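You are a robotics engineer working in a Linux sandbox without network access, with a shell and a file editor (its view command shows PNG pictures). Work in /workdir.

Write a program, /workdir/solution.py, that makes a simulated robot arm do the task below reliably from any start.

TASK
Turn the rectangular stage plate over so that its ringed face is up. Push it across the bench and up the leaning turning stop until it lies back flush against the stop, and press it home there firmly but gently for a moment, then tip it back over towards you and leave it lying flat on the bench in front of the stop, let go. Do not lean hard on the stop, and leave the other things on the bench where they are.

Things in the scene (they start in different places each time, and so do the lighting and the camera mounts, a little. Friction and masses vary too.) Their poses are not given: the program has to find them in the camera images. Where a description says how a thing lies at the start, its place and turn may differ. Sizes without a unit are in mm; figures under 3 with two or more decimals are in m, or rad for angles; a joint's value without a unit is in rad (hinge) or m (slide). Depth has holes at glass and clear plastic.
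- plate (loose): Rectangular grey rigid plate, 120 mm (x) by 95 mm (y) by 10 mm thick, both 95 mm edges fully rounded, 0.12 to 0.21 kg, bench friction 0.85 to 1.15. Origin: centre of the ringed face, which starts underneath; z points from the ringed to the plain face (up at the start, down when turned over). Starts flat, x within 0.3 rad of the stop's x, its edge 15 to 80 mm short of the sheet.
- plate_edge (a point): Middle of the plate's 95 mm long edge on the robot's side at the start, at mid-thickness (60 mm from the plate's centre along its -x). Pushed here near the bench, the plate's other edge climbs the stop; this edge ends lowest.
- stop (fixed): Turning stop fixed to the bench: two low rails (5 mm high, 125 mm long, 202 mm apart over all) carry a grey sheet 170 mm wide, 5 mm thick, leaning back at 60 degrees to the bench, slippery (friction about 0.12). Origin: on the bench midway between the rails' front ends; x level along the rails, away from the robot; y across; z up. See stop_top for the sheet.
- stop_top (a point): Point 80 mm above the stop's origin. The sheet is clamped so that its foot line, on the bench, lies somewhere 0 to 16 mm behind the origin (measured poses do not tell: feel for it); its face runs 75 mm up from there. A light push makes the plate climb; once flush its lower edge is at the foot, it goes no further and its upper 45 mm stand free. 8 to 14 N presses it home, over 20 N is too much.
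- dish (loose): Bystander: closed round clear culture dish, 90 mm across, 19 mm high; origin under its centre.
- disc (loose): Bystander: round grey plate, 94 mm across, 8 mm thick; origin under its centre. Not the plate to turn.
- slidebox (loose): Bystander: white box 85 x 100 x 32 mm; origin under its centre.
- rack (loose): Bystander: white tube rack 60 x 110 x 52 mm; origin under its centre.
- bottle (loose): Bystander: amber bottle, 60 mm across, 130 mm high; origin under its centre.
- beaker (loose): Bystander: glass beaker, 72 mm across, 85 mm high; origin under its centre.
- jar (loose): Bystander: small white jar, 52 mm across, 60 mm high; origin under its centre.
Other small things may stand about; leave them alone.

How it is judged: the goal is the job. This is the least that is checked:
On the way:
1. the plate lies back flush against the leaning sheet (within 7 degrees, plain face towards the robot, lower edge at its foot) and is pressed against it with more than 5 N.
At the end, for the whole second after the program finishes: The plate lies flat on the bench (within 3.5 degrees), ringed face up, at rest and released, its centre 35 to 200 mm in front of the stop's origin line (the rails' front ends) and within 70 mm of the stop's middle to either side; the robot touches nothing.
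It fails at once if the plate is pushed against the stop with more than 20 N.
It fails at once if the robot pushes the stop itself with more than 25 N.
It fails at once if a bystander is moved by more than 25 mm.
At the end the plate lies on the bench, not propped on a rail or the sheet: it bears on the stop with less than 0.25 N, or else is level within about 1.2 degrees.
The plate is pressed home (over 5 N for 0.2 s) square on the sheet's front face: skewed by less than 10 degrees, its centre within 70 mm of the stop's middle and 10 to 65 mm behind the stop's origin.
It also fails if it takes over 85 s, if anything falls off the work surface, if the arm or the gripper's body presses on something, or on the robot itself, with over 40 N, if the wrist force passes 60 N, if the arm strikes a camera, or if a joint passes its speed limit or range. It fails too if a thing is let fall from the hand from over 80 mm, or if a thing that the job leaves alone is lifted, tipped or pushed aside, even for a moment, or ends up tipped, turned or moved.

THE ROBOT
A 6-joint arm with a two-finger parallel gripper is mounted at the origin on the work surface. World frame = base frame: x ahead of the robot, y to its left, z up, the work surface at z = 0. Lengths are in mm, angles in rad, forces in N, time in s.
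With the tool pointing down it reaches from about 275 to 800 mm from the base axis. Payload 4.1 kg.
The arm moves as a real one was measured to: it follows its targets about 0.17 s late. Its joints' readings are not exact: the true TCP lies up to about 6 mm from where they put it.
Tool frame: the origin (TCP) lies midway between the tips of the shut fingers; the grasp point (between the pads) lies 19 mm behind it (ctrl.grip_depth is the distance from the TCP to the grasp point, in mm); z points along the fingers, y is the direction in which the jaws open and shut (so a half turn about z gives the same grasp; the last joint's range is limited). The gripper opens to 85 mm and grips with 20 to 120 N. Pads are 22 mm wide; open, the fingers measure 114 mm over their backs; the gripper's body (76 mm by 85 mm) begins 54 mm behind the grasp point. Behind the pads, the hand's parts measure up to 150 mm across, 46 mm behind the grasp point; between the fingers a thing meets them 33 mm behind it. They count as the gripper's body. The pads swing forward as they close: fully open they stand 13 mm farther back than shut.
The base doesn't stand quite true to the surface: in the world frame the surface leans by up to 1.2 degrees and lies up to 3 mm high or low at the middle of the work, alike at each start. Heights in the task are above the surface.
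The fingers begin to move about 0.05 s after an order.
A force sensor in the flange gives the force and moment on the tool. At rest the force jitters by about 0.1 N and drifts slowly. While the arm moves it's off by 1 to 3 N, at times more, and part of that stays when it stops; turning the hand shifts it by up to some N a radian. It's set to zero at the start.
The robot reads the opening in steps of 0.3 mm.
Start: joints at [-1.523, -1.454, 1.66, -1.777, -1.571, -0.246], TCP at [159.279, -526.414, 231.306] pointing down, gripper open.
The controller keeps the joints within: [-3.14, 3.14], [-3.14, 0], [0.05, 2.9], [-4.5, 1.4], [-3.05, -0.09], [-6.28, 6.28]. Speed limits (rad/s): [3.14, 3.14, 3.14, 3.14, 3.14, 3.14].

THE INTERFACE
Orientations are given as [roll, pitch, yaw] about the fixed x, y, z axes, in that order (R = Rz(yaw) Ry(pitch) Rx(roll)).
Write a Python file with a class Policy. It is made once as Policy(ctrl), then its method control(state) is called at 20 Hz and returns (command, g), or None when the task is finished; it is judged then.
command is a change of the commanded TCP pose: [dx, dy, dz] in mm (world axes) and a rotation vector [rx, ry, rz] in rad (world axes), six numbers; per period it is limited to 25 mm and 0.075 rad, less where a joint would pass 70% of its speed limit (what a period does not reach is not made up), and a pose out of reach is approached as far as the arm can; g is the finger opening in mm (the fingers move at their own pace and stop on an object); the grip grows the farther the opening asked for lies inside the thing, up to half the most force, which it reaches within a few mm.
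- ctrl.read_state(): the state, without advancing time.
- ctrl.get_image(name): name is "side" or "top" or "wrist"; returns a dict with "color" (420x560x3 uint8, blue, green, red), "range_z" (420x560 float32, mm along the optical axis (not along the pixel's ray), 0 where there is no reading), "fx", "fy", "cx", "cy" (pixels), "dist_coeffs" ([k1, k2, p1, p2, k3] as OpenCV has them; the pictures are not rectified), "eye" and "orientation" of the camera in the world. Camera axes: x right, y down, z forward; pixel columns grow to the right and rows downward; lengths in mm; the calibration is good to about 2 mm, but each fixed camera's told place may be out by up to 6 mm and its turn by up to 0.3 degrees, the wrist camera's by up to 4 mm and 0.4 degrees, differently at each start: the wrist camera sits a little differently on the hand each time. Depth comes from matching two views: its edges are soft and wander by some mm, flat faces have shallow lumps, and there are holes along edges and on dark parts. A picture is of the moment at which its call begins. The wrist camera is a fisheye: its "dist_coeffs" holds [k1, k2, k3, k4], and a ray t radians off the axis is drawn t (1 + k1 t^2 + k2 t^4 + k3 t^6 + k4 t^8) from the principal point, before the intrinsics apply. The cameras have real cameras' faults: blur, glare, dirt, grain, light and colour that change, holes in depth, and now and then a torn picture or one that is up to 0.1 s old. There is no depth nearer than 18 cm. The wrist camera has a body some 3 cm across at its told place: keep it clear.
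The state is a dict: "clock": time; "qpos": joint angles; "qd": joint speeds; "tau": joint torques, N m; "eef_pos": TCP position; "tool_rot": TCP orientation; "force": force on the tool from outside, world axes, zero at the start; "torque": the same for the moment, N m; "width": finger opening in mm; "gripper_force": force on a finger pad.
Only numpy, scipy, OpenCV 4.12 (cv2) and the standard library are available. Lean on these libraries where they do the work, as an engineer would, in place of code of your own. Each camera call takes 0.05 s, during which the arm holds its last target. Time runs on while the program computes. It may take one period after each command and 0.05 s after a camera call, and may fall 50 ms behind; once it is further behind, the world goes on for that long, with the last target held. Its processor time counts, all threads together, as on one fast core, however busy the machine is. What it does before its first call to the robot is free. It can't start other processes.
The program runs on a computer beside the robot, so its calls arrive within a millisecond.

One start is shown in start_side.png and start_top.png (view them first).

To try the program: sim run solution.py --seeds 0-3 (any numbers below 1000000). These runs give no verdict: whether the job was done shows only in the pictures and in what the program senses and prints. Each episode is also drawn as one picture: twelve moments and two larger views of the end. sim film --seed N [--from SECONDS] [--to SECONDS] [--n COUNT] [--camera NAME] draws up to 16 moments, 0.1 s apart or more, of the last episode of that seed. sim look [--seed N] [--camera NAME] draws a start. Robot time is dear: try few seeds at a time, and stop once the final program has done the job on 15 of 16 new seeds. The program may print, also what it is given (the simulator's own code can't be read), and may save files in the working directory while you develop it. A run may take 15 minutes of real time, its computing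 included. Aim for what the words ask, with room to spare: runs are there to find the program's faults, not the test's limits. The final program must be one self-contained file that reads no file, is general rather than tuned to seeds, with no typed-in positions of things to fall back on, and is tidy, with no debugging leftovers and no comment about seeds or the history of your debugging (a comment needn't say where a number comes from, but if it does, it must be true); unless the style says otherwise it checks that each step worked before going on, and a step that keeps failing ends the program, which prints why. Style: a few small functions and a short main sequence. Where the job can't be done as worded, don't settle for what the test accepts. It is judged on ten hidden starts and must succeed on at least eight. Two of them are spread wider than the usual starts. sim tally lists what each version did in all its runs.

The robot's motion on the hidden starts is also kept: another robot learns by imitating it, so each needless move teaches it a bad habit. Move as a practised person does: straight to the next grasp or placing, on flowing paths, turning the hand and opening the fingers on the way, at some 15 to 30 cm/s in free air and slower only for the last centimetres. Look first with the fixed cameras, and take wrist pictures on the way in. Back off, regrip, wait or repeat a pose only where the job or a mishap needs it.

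View /workdir/start_side.png

View /workdir/start_top.png

```bash
cd /workdir; ls -la; sim --help; sim run --help; sim film --help; sim look --help; nproc; python3 -V
```

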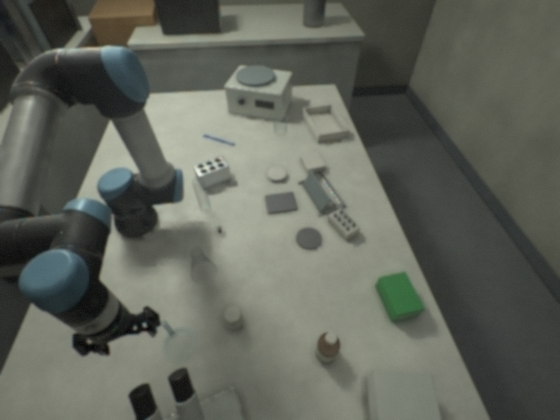

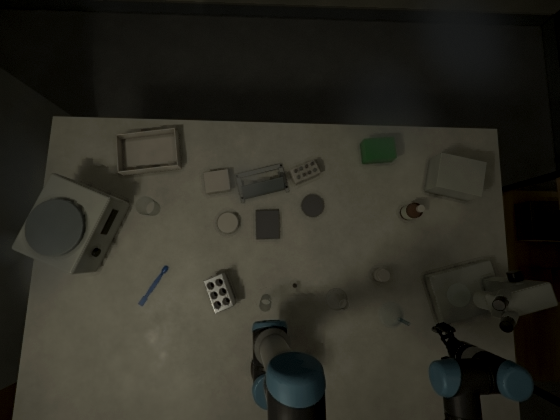

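```text
total 496
drwxr-xr-x  3 agent agent   4096 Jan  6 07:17 .
drwxr-xr-x 23 root  root    4096 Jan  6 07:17 ..
drwxr-xr-x  2 agent agent   4096 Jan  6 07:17 pics
-rw-r--r--  1 agent agent 270860 Jan  1  1970 start_side.png
-rw-r--r--  1 agent agent 217339 Jan  1  1970 start_top.png
usage: sim [-h] {run,look,film,tally} ...

positional arguments:
  {run,look,film,tally}

options:
  -h, --help            show this help message and exit
usage: sim run [-h] [--seeds SEEDS] [--film] program

positional arguments:
  program

options:
  -h, --help     show this help message and exit
  --seeds SEEDS
  --film
usage: sim film [-h] [--seed SEED] [--from START] [--to STOP] [--n N]
                [--camera CAMERA]

options:
  -h, --help       show this help message and exit
  --seed SEED
  --from START
  --to STOP
  --n N
  --camera CAMERA
usage: sim look [-h] [--seed SEED] [--camera CAMERA]

options:
  -h, --help       show this help message and exit
  --seed SEED
  --camera CAMERA
4
Python 3.13.15
```

```bash
cd /workdir; mkdir -p dev data; cat > dev/grab.py <<'E'
import numpy as np, pickle, time, os
class Policy:
    def __init__(s, ctrl):
        s.c=ctrl
    def control(s, st):
        d={n:[s.c.get_image(n) for _ in range(3)] for n in ("side","top","wrist")}
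        d['state']=st
        k=len([f for f in os.listdir('/workdir/data') if f.startswith('g')])
        pickle.dump(d,open(f'/workdir/data/g{k}.pkl','wb'))
        print(st, [a for a in dir(s.c) if a[0]!='_'])
        for n in ("side","top","wrist"):
            print(n,{k:v for k,v in d[n][0].items() if k not in('color','range_z')})
        return None
E
time sim run dev/grab.py --seeds 0-5; ls data pics
```

```text
seed 0: ran (1.75 s)
  peaks (forces smoothed over 0.04 s; joint_speed as a share of its limit): {'wrist_N': 0.01, 'joint_speed': 0.0}
  printed:
    {'clock': 0.0, 'qpos': array([-1.5231  , -1.4535  ,  1.660008, -1.777296, -1.5708  , -0.246108]), 'qd': array([ 0.00086224, -0.00016613, -0.00088446, -0.00048074, -0.00063712,
           -0.00021828]), 'tau': array([-1.96309921e-01, -2.79998490e+01, -2.26423611e+01, -2.53099952e+00,
           -1.39214160e-02,  8.79212586e-03]), 'eef_pos': array([ 159.27844566, -526.41010833,  231.30185795]), 'tool_rot': array([ 3.14159112e+00,  8.97079868e-06, -1.27699200e+00]), 'force': array([0., 0., 0.]), 'torque': array([-7.12216829e-05, -1.00211183e-03,  6.06187869e-04]), 'gripper_force': 0.0, 'width': 85.488} ['MotionError', 'get_image', 'grip_depth', 'read_state']
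    side {'fx': 308.14000000000004, 'fy': 308.14000000000004, 'cx': 287.40999999999997, 'cy': 203.26999999999998, 'dist_coeffs': array([0., 0., 0., 0., 0.]), 'eye': array([ 431.6424665 , -793.98380539,  894.09479191]), 'orientation': array([-2.37694165, -0.01102592, -0.18949567])}
    top {'fx': 306.3141666666667, 'fy': 306.3141666666667, 'cx': 278.45000000000005, 'cy': 210.12416666666667, 'dist_coeffs': array([0., 0., 0., 0., 0.]), 'eye': array([ 430.38107763,  -23.47363096, 1204.80844398]), 'orientation': array([-3.00309291e+00,  5.24747183e-04, -1.57812932e+00])}
    wrist {'fx': 232.00187499999998, 'fy': 232.29062500000003, 'cx': 276.4025, 'cy': 208.84375, 'dist_coeffs': array([-1.84e-02, -1.22e-03, -1.33e-03,  4.00e-05]), 'eye': array([ 185.37817237, -605.07901141,  373.81386499]), 'orientation': array([ 2.81374520e+00, -4.15418085e-04, -2.84643782e+00])}
seed 1: ran (1.75 s)
  peaks (forces smoothed over 0.04 s; joint_speed as a share of its limit): {'wrist_N': 0.01, 'joint_speed': 0.0}
  printed:
    {'clock': 0.0, 'qpos': array([-1.5231  , -1.4535  ,  1.659996, -1.777296, -1.5708  , -0.246096]), 'qd': array([ 0.00033948,  0.00020238, -0.00077296, -0.00019758,  0.00081756,
            0.00044132]), 'tau': array([-1.91586327e-01, -2.80284126e+01, -2.26315802e+01, -2.52776466e+00,
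            1.01489705e-02,  2.03636406e-02]), 'eef_pos': array([ 159.27864807, -526.4143488 ,  231.307662  ]), 'tool_rot': array([ 3.14158820e+00, -2.66767054e-06, -1.27700400e+00]), 'force': array([0., 0., 0.]), 'torque': array([0.01161505, 0.00774292, 0.00437668]), 'gripper_force': 0.0, 'width': 85.488} ['MotionError', 'get_image', 'grip_depth', 'read_state']
    side {'fx': 308.14000000000004, 'fy': 308.14000000000004, 'cx': 287.40999999999997, 'cy': 203.26999999999998, 'dist_coeffs': array([0., 0., 0., 0., 0.]), 'eye': array([ 430.75351978, -779.35287951,  909.61818238]), 'orientation': array([-2.38909587,  0.01351733, -0.2145769 ])}
    top {'fx': 306.3141666666667, 'fy': 306.3141666666667, 'cx': 278.45000000000005, 'cy': 210.12416666666667, 'dist_coeffs': array([0., 0., 0., 0., 0.]), 'eye': array([ 411.85027394,  -13.27126873, 1226.42868355]), 'orientation': array([-2.99509085,  0.00493524, -1.5911126 ])}
    wrist {'fx': 232.00187499999998, 'fy': 232.29062500000003, 'cx': 276.4025, 'cy': 208.84375, 'dist_coeffs': array([-1.84e-02, -1.22e-03, -1.33e-03,  4.00e-05]), 'eye': array([ 185.37861081, -605.07887633,  373.81323109]), 'orientation': array([ 2.81374520e+00, -4.15418085e-04, -2.84643782e+00])}
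seed 2: ran (1.75 s)
  peaks (forces smoothed over 0.04 s; joint_speed as a share of its limit): {'wrist_N': 0.01, 'joint_speed': 0.0}
  printed:
    {'clock': 0.0, 'qpos': array([-1.5231  , -1.4535  ,  1.659996, -1.777296, -1.5708  , -0.246096]), 'qd': array([ 0.00024521, -0.0002696 ,  0.00035329,  0.00010663,  0.00045126,
           -0.00077413]), 'tau': array([-1.96231670e-01, -2.80476133e+01, -2.26432123e+01, -2.53143376e+00,
           -1.19449144e-02, -1.56114628e-02]), 'eef_pos': array([ 159.27864807, -526.4143488 ,  231.307662  ]), 'tool_rot': array([ 3.14158820e+00, -2.66767054e-06, -1.27700400e+00]), 'force': array([0., 0., 0.]), 'torque': array([-0.0001783 ,  0.00168741,  0.00127247]), 'gripper_force': 0.0, 'width': 85.488} ['MotionError', 'get_image', 'grip_depth', 'read_state']
    side {'fx': 308.14000000000004, 'fy': 308.14000000000004, 'cx': 287.40999999999997, 'cy': 203.26999999999998, 'dist_coeffs': array([0., 0., 0., 0., 0.]), 'eye': array([ 427.66828617, -776.33092524,  931.80741351]), 'orientation': array([-2.41130208, -0.0149554 , -0.21324716])}
    top {'fx': 306.3141666666667, 'fy': 306.3141666666667, 'cx': 278.45000000000005, 'cy': 210.12416666666667, 'dist_coeffs': array([0., 0., 0., 0., 0.]), 'eye': array([ 423.0735506 ,    3.1867563 , 1233.41744468]), 'orientation': array([-2.9996926 , -0.02457047, -1.55888375])}
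    wrist {'fx': 232.00187499999998, 'fy': 232.29062500000003, 'cx': 276.4025, 'cy': 208.84375, 'dist_coeffs': array([-1.84e-02, -1.22e-03, -1.33e-03,  4.00e-05]), 'eye': array([ 185.37794194, -605.0795069 ,  373.81311905]), 'orientation': array([ 2.81374520e+00, -4.15418085e-04, -2.84643782e+00])}
seed 3: ran (1.75 s)
  peaks (forces smoothed over 0.04 s; joint_speed as a share of its limit): {'wrist_N': 0.01, 'joint_speed': 0.0}
  printed:
    {'clock': 0.0, 'qpos': array([-1.5231  , -1.4535  ,  1.659996, -1.777296, -1.5708  , -0.246096]), 'qd': array([ 1.20716010e-04,  4.46828011e-04, -4.46999234e-05,  2.57108285e-04,
           -1.56128734e-04, -5.96608388e-04]), 'tau': array([-2.14462823e-01, -2.80798725e+01, -2.26481196e+01, -2.50699604e+00,
           -1.66602822e-03, -3.04457661e-03]), 'eef_pos': array([ 159.27864807, -526.4143488 ,  231.307662  ]), 'tool_rot': array([ 3.14158820e+00, -2.66767054e-06, -1.27700400e+00]), 'force': array([0., 0., 0.]), 'torque': array([-0.00914388,  0.00143218,  0.00697061]), 'gripper_force': 0.0, 'width': 85.488} ['MotionError', 'get_image', 'grip_depth', 'read_state']
    side {'fx': 308.14000000000004, 'fy': 308.14000000000004, 'cx': 287.40999999999997, 'cy': 203.26999999999998, 'dist_coeffs': array([0., 0., 0., 0., 0.]), 'eye': array([ 411.18476485, -770.13102686,  894.71873762]), 'orientation': array([-2.38817532, -0.01406287, -0.20386947])}
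    top {'fx': 306.3141666666667, 'fy': 306.3141666666667, 'cx': 278.45000000000005, 'cy': 210.12416666666667, 'dist_coeffs': array([0., 0., 0., 0., 0.]), 'eye': array([ 437.16283411,  -12.8089638 , 1232.15608828]), 'orientation': array([-3.02875   ,  0.00992387, -1.54743205])}
    wrist {'fx': 232.00187499999998, 'fy': 232.29062500000003, 'cx': 276.4025, 'cy': 208.84375, 'dist_coeffs': array([-1.84e-02, -1.22e-03, -1.33e-03,  4.00e-05]), 'eye': array([ 185.37805673, -605.07930686,  373.81337051]), 'orientation': array([ 2.81374520e+00, -4.15418085e-04, -2.84643782e+00])}
seed 4: ran (1.75 s)
  peaks (forces smoothed over 0.04 s; joint_speed as a share of its limit): {'wrist_N': 0.01, 'joint_speed': 0.0}
  printed:
    {'clock': 0.0, 'qpos': array([-1.5231  , -1.4535  ,  1.659996, -1.777296, -1.5708  , -0.246096]), 'qd': array([ 4.01598110e-04,  2.48132433e-04, -3.42449642e-04, -5.03554136e-04,
           -3.55699555e-04, -3.84567298e-05]), 'tau': array([-2.00030443e-01, -2.80645141e+01, -2.26482172e+01, -2.52279568e+00,
           -3.14251976e-02, -1.18406788e-02]), 'eef_pos': array([ 159.27864807, -526.4143488 ,  231.307662  ]), 'tool_rot': array([ 3.14158820e+00, -2.66767054e-06, -1.27700400e+00]), 'force': array([0., 0., 0.]), 'torque': array([ 0.00162205, -0.00303378,  0.0141966 ]), 'gripper_force': 0.0, 'width': 85.488} ['MotionError', 'get_image', 'grip_depth', 'read_state']
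    side {'fx': 308.14000000000004, 'fy': 308.14000000000004, 'cx': 287.40999999999997, 'cy': 203.26999999999998, 'dist_coeffs': array([0., 0., 0., 0., 0.]), 'eye': array([ 445.95863853, -807.65596206,  923.97269129]), 'orientation': array([-2.39028475, -0.00510583, -0.14130603])}
    top {'fx': 306.3141666666667, 'fy': 306.3141666666667, 'cx': 278.45000000000005, 'cy': 210.12416666666667, 'dist_coeffs': array([0., 0., 0., 0., 0.]), 'eye': array([ 414.39173095,  -25.60112913, 1227.48545318]), 'orientation': array([-2.99021434,  0.01858616, -1.55748317])}
    wrist {'fx': 232.00187499999998, 'fy': 232.29062500000003, 'cx': 276.4025, 'cy': 208.84375, 'dist_coeffs': array([-1.84e-02, -1.22e-03, -1.33e-03,  4.00e-05]), 'eye': array([ 185.37904588, -605.07853218,  373.81314091]), 'orientation': array([ 2.81374520e+00, -4.15418085e-04, -2.84643782e+00])}
seed 5: ran (1.75 s)
  peaks (forces smoothed over 0.04 s; joint_speed as a share of its limit): {'wrist_N': 0.01, 'joint_speed': 0.0}
  printed:
    {'clock': 0.0, 'qpos': array([-1.5231  , -1.4535  ,  1.659996, -1.777308, -1.5708  , -0.246108]), 'qd': array([ 0.00068963,  0.00086694, -0.00049598, -0.00084083,  0.00022619,
           -0.00023016]), 'tau': array([-1.97875849e-01, -2.81044367e+01, -2.26700348e+01, -2.51275598e+00,
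           -3.72714849e-02,  1.02202163e-02]), 'eef_pos': array([ 159.27880449, -526.41762585,  231.30886203]), 'tool_rot': array([ 3.14158527e+00, -1.43060328e-05, -1.27699200e+00]), 'force': array([0., 0., 0.]), 'torque': array([-0.01366268, -0.00480531, -0.00116562]), 'gripper_force': 0.0, 'width': 85.488} ['MotionError', 'get_image', 'grip_depth', 'read_state']
    side {'fx': 308.14000000000004, 'fy': 308.14000000000004, 'cx': 287.40999999999997, 'cy': 203.26999999999998, 'dist_coeffs': array([0., 0., 0., 0., 0.]), 'eye': array([ 413.05602789, -781.91512106,  913.48655706]), 'orientation': array([-2.37639546,  0.01198273, -0.22320769])}
    top {'fx': 306.3141666666667, 'fy': 306.3141666666667, 'cx': 278.45000000000005, 'cy': 210.12416666666667, 'dist_coeffs': array([0., 0., 0., 0., 0.]), 'eye': array([ 423.68381937,   -2.00259071, 1216.28642707]), 'orientation': array([-3.00817871, -0.01426446, -1.5869646 ])}
    wrist {'fx': 232.00187499999998, 'fy': 232.29062500000003, 'cx': 276.4025, 'cy': 208.84375, 'dist_coeffs': array([-1.84e-02, -1.22e-03, -1.33e-03,  4.00e-05]), 'eye': array([ 185.37761474, -605.07965487,  373.81347413]), 'orientation': array([ 2.81374520e+00, -4.15418085e-04, -2.84643782e+00])}
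6 run
data:
g0.pkl
g1.pkl
g2.pkl
g3.pkl
g4.pkl
g5.pkl

pics:

real	0m9.355s
user	0m0.021s
sys	0m0.000s
```

```bash
cd /workdir; cat > dev/v.py <<'E'
import pickle,numpy as np,cv2
from scipy.spatial.transform import Rotation as Ro
def cloud(im):
    z=im['range_z'];v,u=np.indices(z.shape)
    p=np.dstack([(u-im['cx'])/im['fx']*z,(v-im['cy'])/im['fy']*z,z])
    return p@Ro.from_euler('xyz',im['orientation']).as_matrix().T+im['eye']
def ortho(im,z=0,x0=300,x1=900,y0=-300,y1=300,s=1):
    X,Y=np.meshgrid(np.arange(x1,x0,-s),np.arange(y1,y0,-s),indexing='ij')
    P=(np.dstack([X,Y,X*0+z])-im['eye'])@Ro.from_euler('xyz',im['orientation']).as_matrix()
    return (P[...,0]/P[...,2]*im['fx']+im['cx']).astype('f4'),(P[...,1]/P[...,2]*im['fy']+im['cy']).astype('f4')
if __name__=='__main__':
  for g in range(2):
    rows=[]
    for k in range(3*g,3*g+3):
        d=pickle.load(open(f'data/g{k}.pkl','rb'));r=[]
        for n in('top','side'):
            im=d[n][0];m=ortho(im,s=1.2)
            c=cv2.remap(im['color'],*m,cv2.INTER_CUBIC);c=np.clip(c*(170/np.median(c)),0,255).astype('u1')
            P=cloud(im);h=np.where(im['range_z']>0,P[...,2],-99).astype('f4')
            h=cv2.remap(h,*m,cv2.INTER_NEAREST)
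            hc=cv2.applyColorMap(np.clip((h+15)*3,0,255).astype('u1'),cv2.COLORMAP_TURBO);hc[h<-90]=0
            r+=[c,hc]
        rows.append(np.hstack(r))
    cv2.imwrite(f'dev/o{g}.png',np.vstack(rows))
E
python3 dev/v.py
```

View /workdir/dev/o0.png

View /workdir/dev/o1.png

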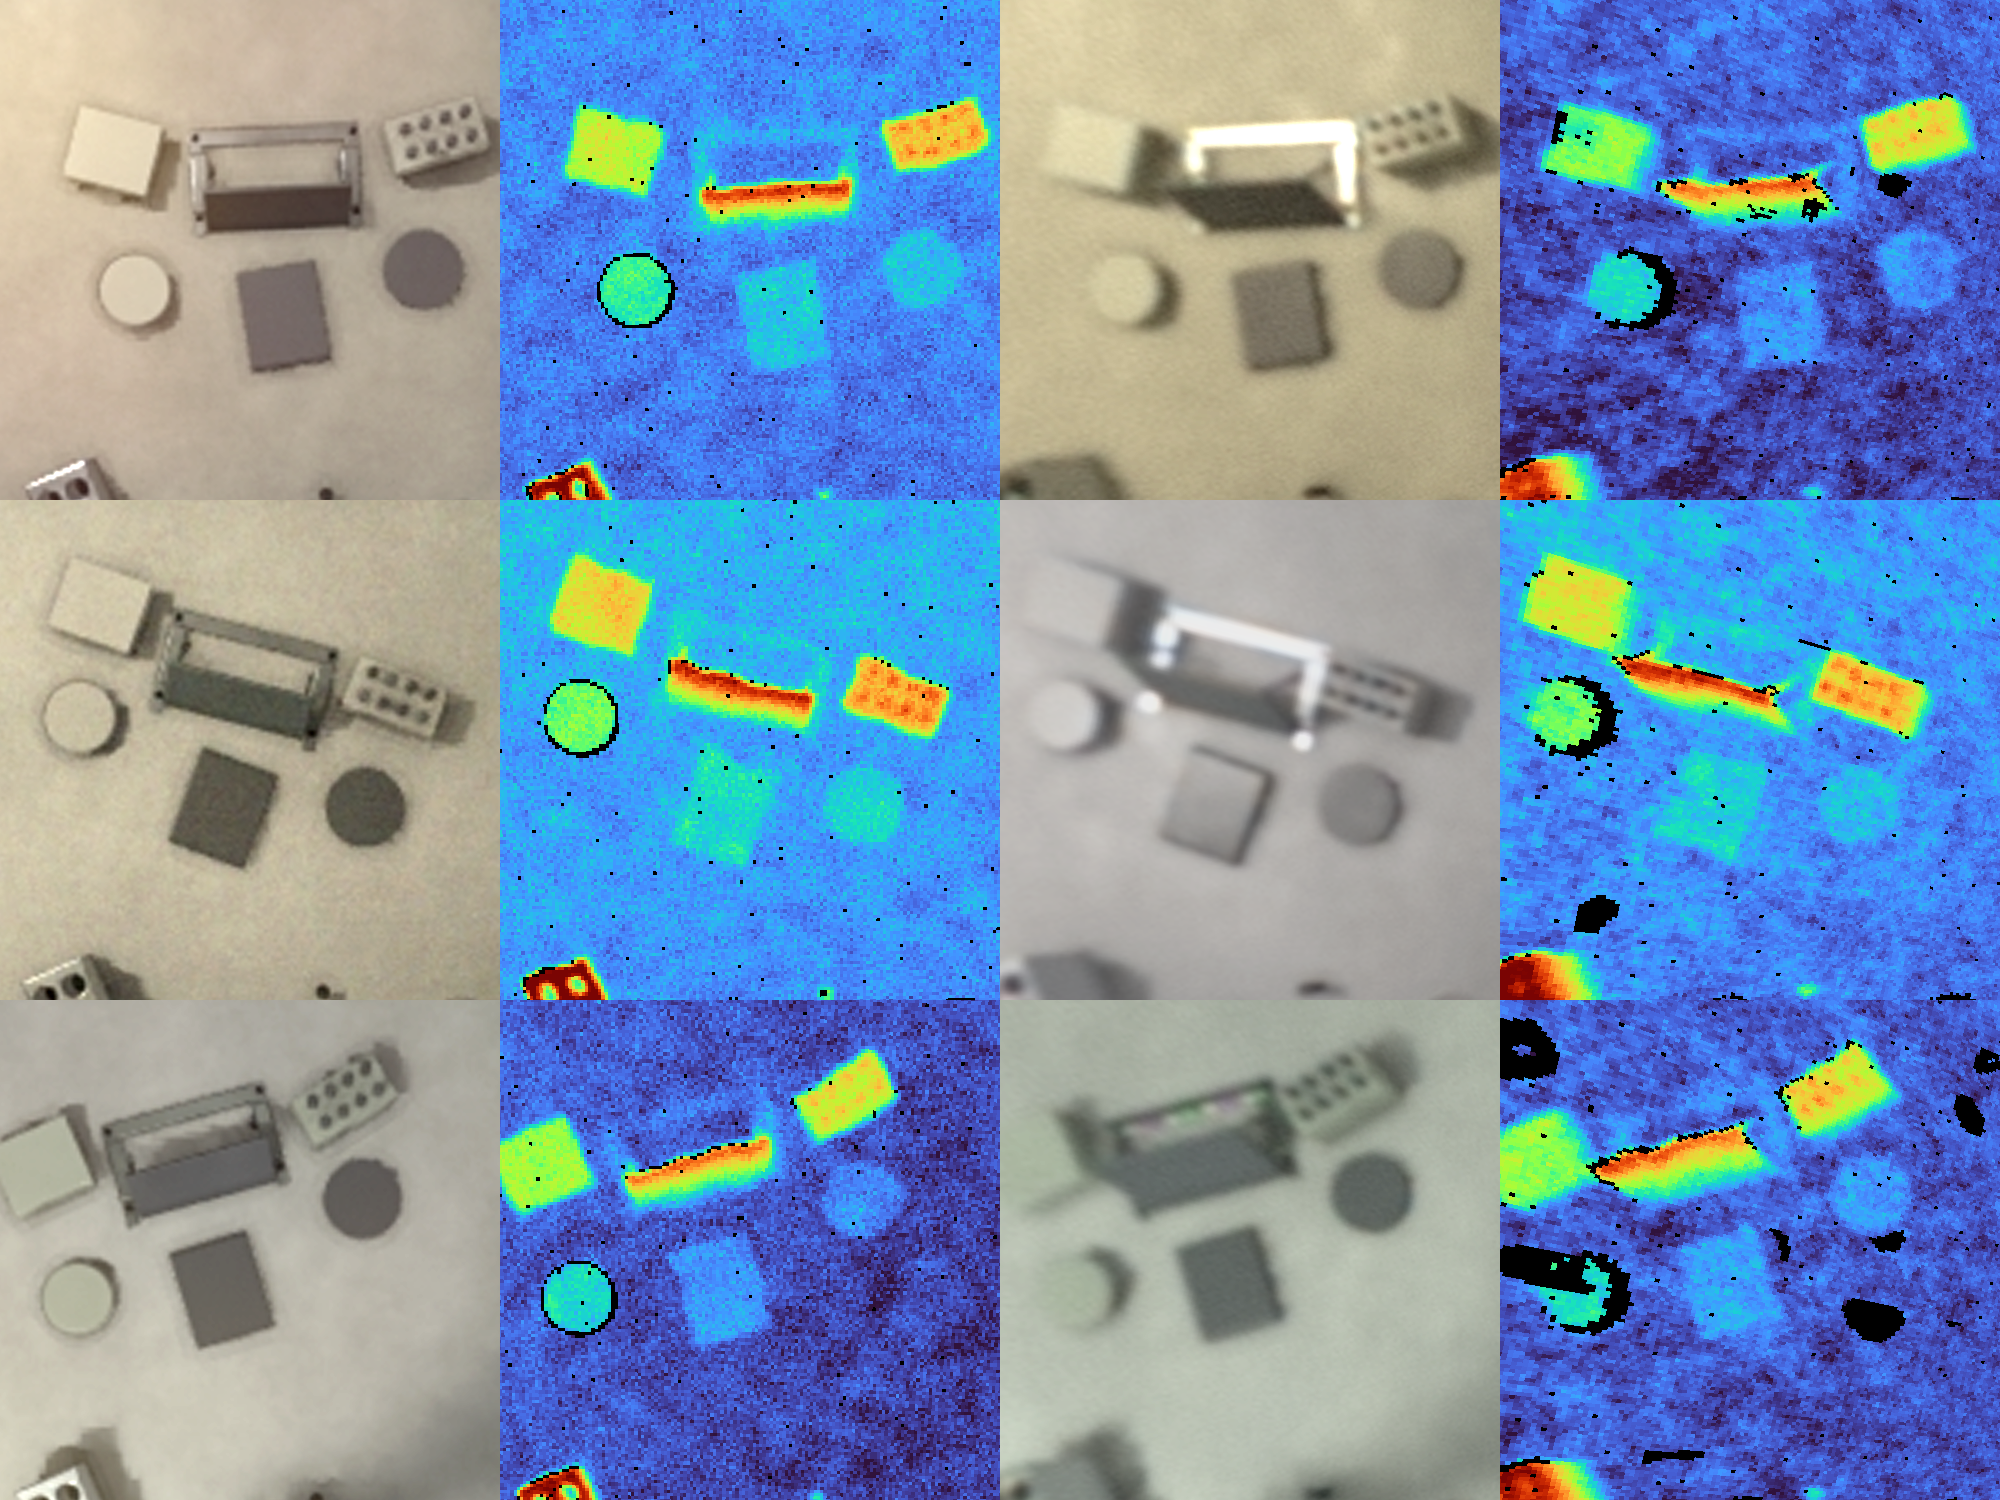

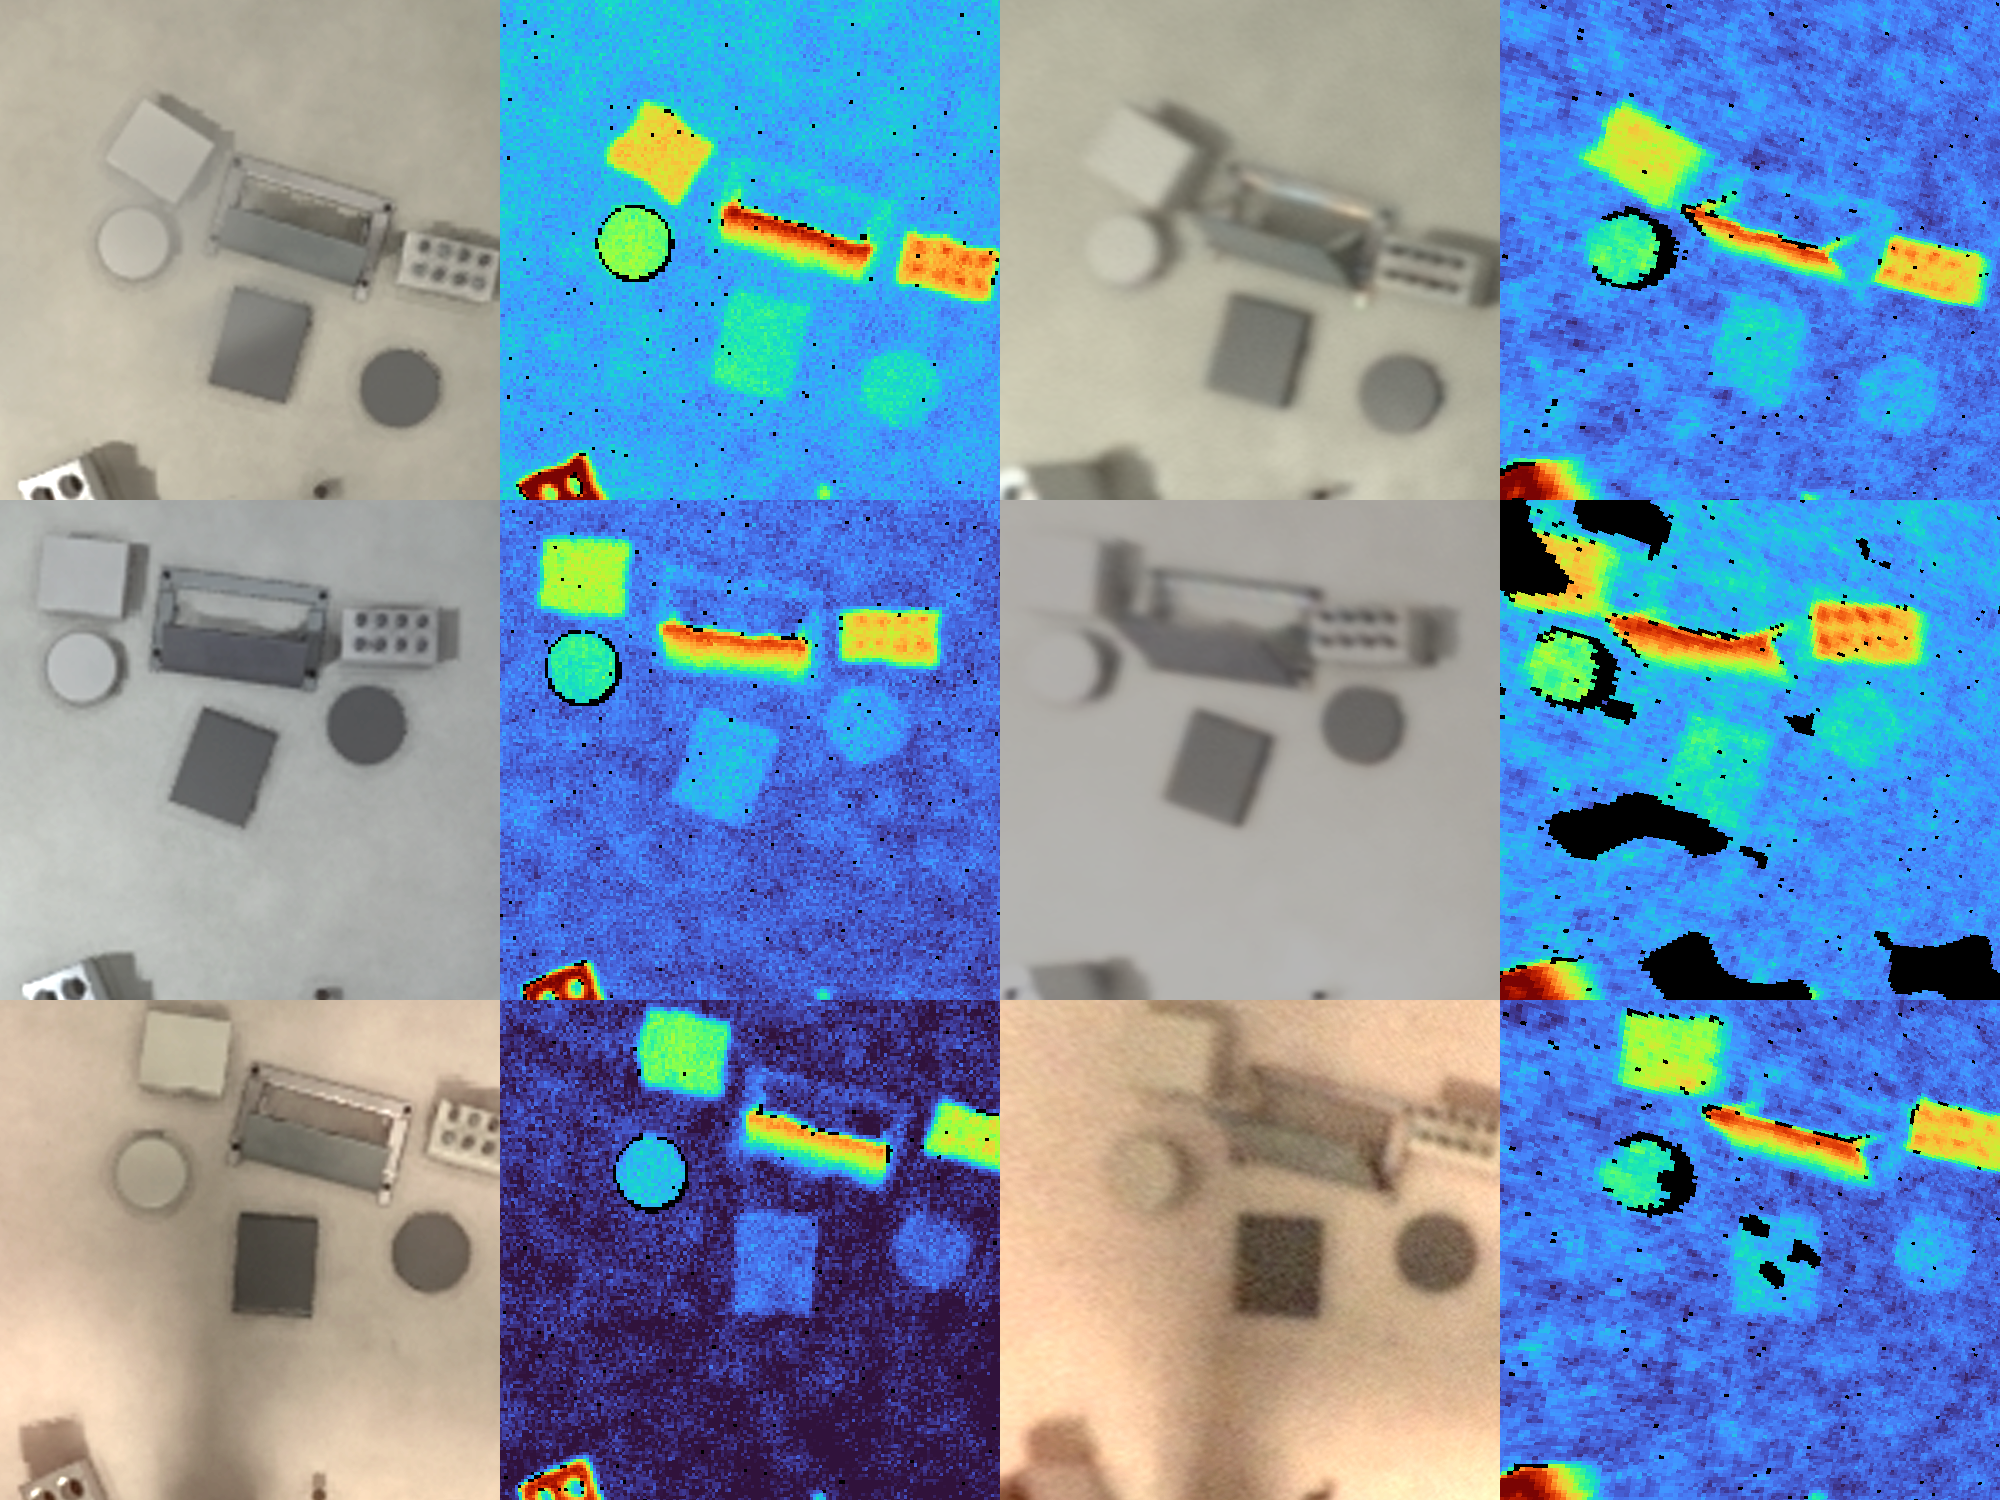

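```bash
cd /workdir; cat > dev/per.py <<'E'
import numpy as np, cv2
from scipy.optimize import least_squares
from scipy.spatial.transform import Rotation as Rot
PLATE_L, PLATE_W, PLATE_T = 120.0, 95.0, 10.0
SHEET_W, SHEET_RUN, LEAN = 170.0, 75.0, np.radians(60)
CELL=2.0
def rot_z(a): return Rot.from_euler('z',a).as_matrix()
def cloud(im, depth):
    v,u=np.indices(depth.shape)
    rays=np.dstack([(u-im['cx'])/im['fx'],(v-im['cy'])/im['fy'],np.ones(depth.shape)])
    return (rays*depth[...,None])@Rot.from_euler('xyz',im['orientation']).as_matrix().T+im['eye']
def fit_bench(p):
    keep=np.abs(p[:,2])<30
    A=np.c_[p[:,:2],np.ones(len(p))]
    for tol in (10,6,4,4):
        c=np.linalg.lstsq(A[keep],p[keep,2],rcond=None)[0]
        keep=np.abs(A@c-p[:,2])<tol
    return c
if __name__=='__main__':
    import pickle
    for k in range(6):
        d=pickle.load(open(f'data/g{k}.pkl','rb'))
        for n in('top','side'):
            ims=d[n];z=np.array([i['range_z'] for i in ims]);zm=np.median(z,0)
            P=cloud(ims[0],zm);m=(zm>0)&(P[...,0]>300)&(P[...,0]<850)&(abs(P[...,1])<400)
            c=fit_bench(P[m]);r=P[...,2]-P[...,:2]@c[:2]-c[2];b=m&(abs(r)<7)&(z>0).all(0)
            print(k,n,np.degrees(c[:2]).round(2),(c@[500,0,1]).round(1),'sd',r[b].std().round(2),'temporal',((z[0]-z[1])[b].std()/1.41).round(2))
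E
python3 dev/per.py; sim look --seed 0 --camera wrist
```

```text
0 top [ 0.37 -0.06] -1.6 sd 2.24 temporal 2.65
0 side [ 0.47 -0.12] -8.0 sd 2.29 temporal 3.35
1 top [0.52 0.17] 2.4 sd 2.21 temporal 2.58
1 side [0.62 0.24] 0.0 sd 2.36 temporal 3.48
2 top [0.26 0.39] -7.8 sd 2.26 temporal 2.58
2 side [0.28 0.15] -6.4 sd 2.32 temporal 3.33
3 top [0.31 0.21] 4.2 sd 2.15 temporal 2.51
3 side [0.02 0.3 ] -1.5 sd 2.37 temporal 3.44
4 top [0.37 0.16] -4.9 sd 2.17 temporal 2.56
4 side [0.44 0.33] 2.8 sd 2.39 temporal 3.4
5 top [0.33 0.22] -13.3 sd 2.21 temporal 2.67
5 side [0.23 0.27] -3.7 sd 2.34 temporal 3.61
picture: /workdir/pics/look_1.png
```

View /workdir/pics/look_1.png

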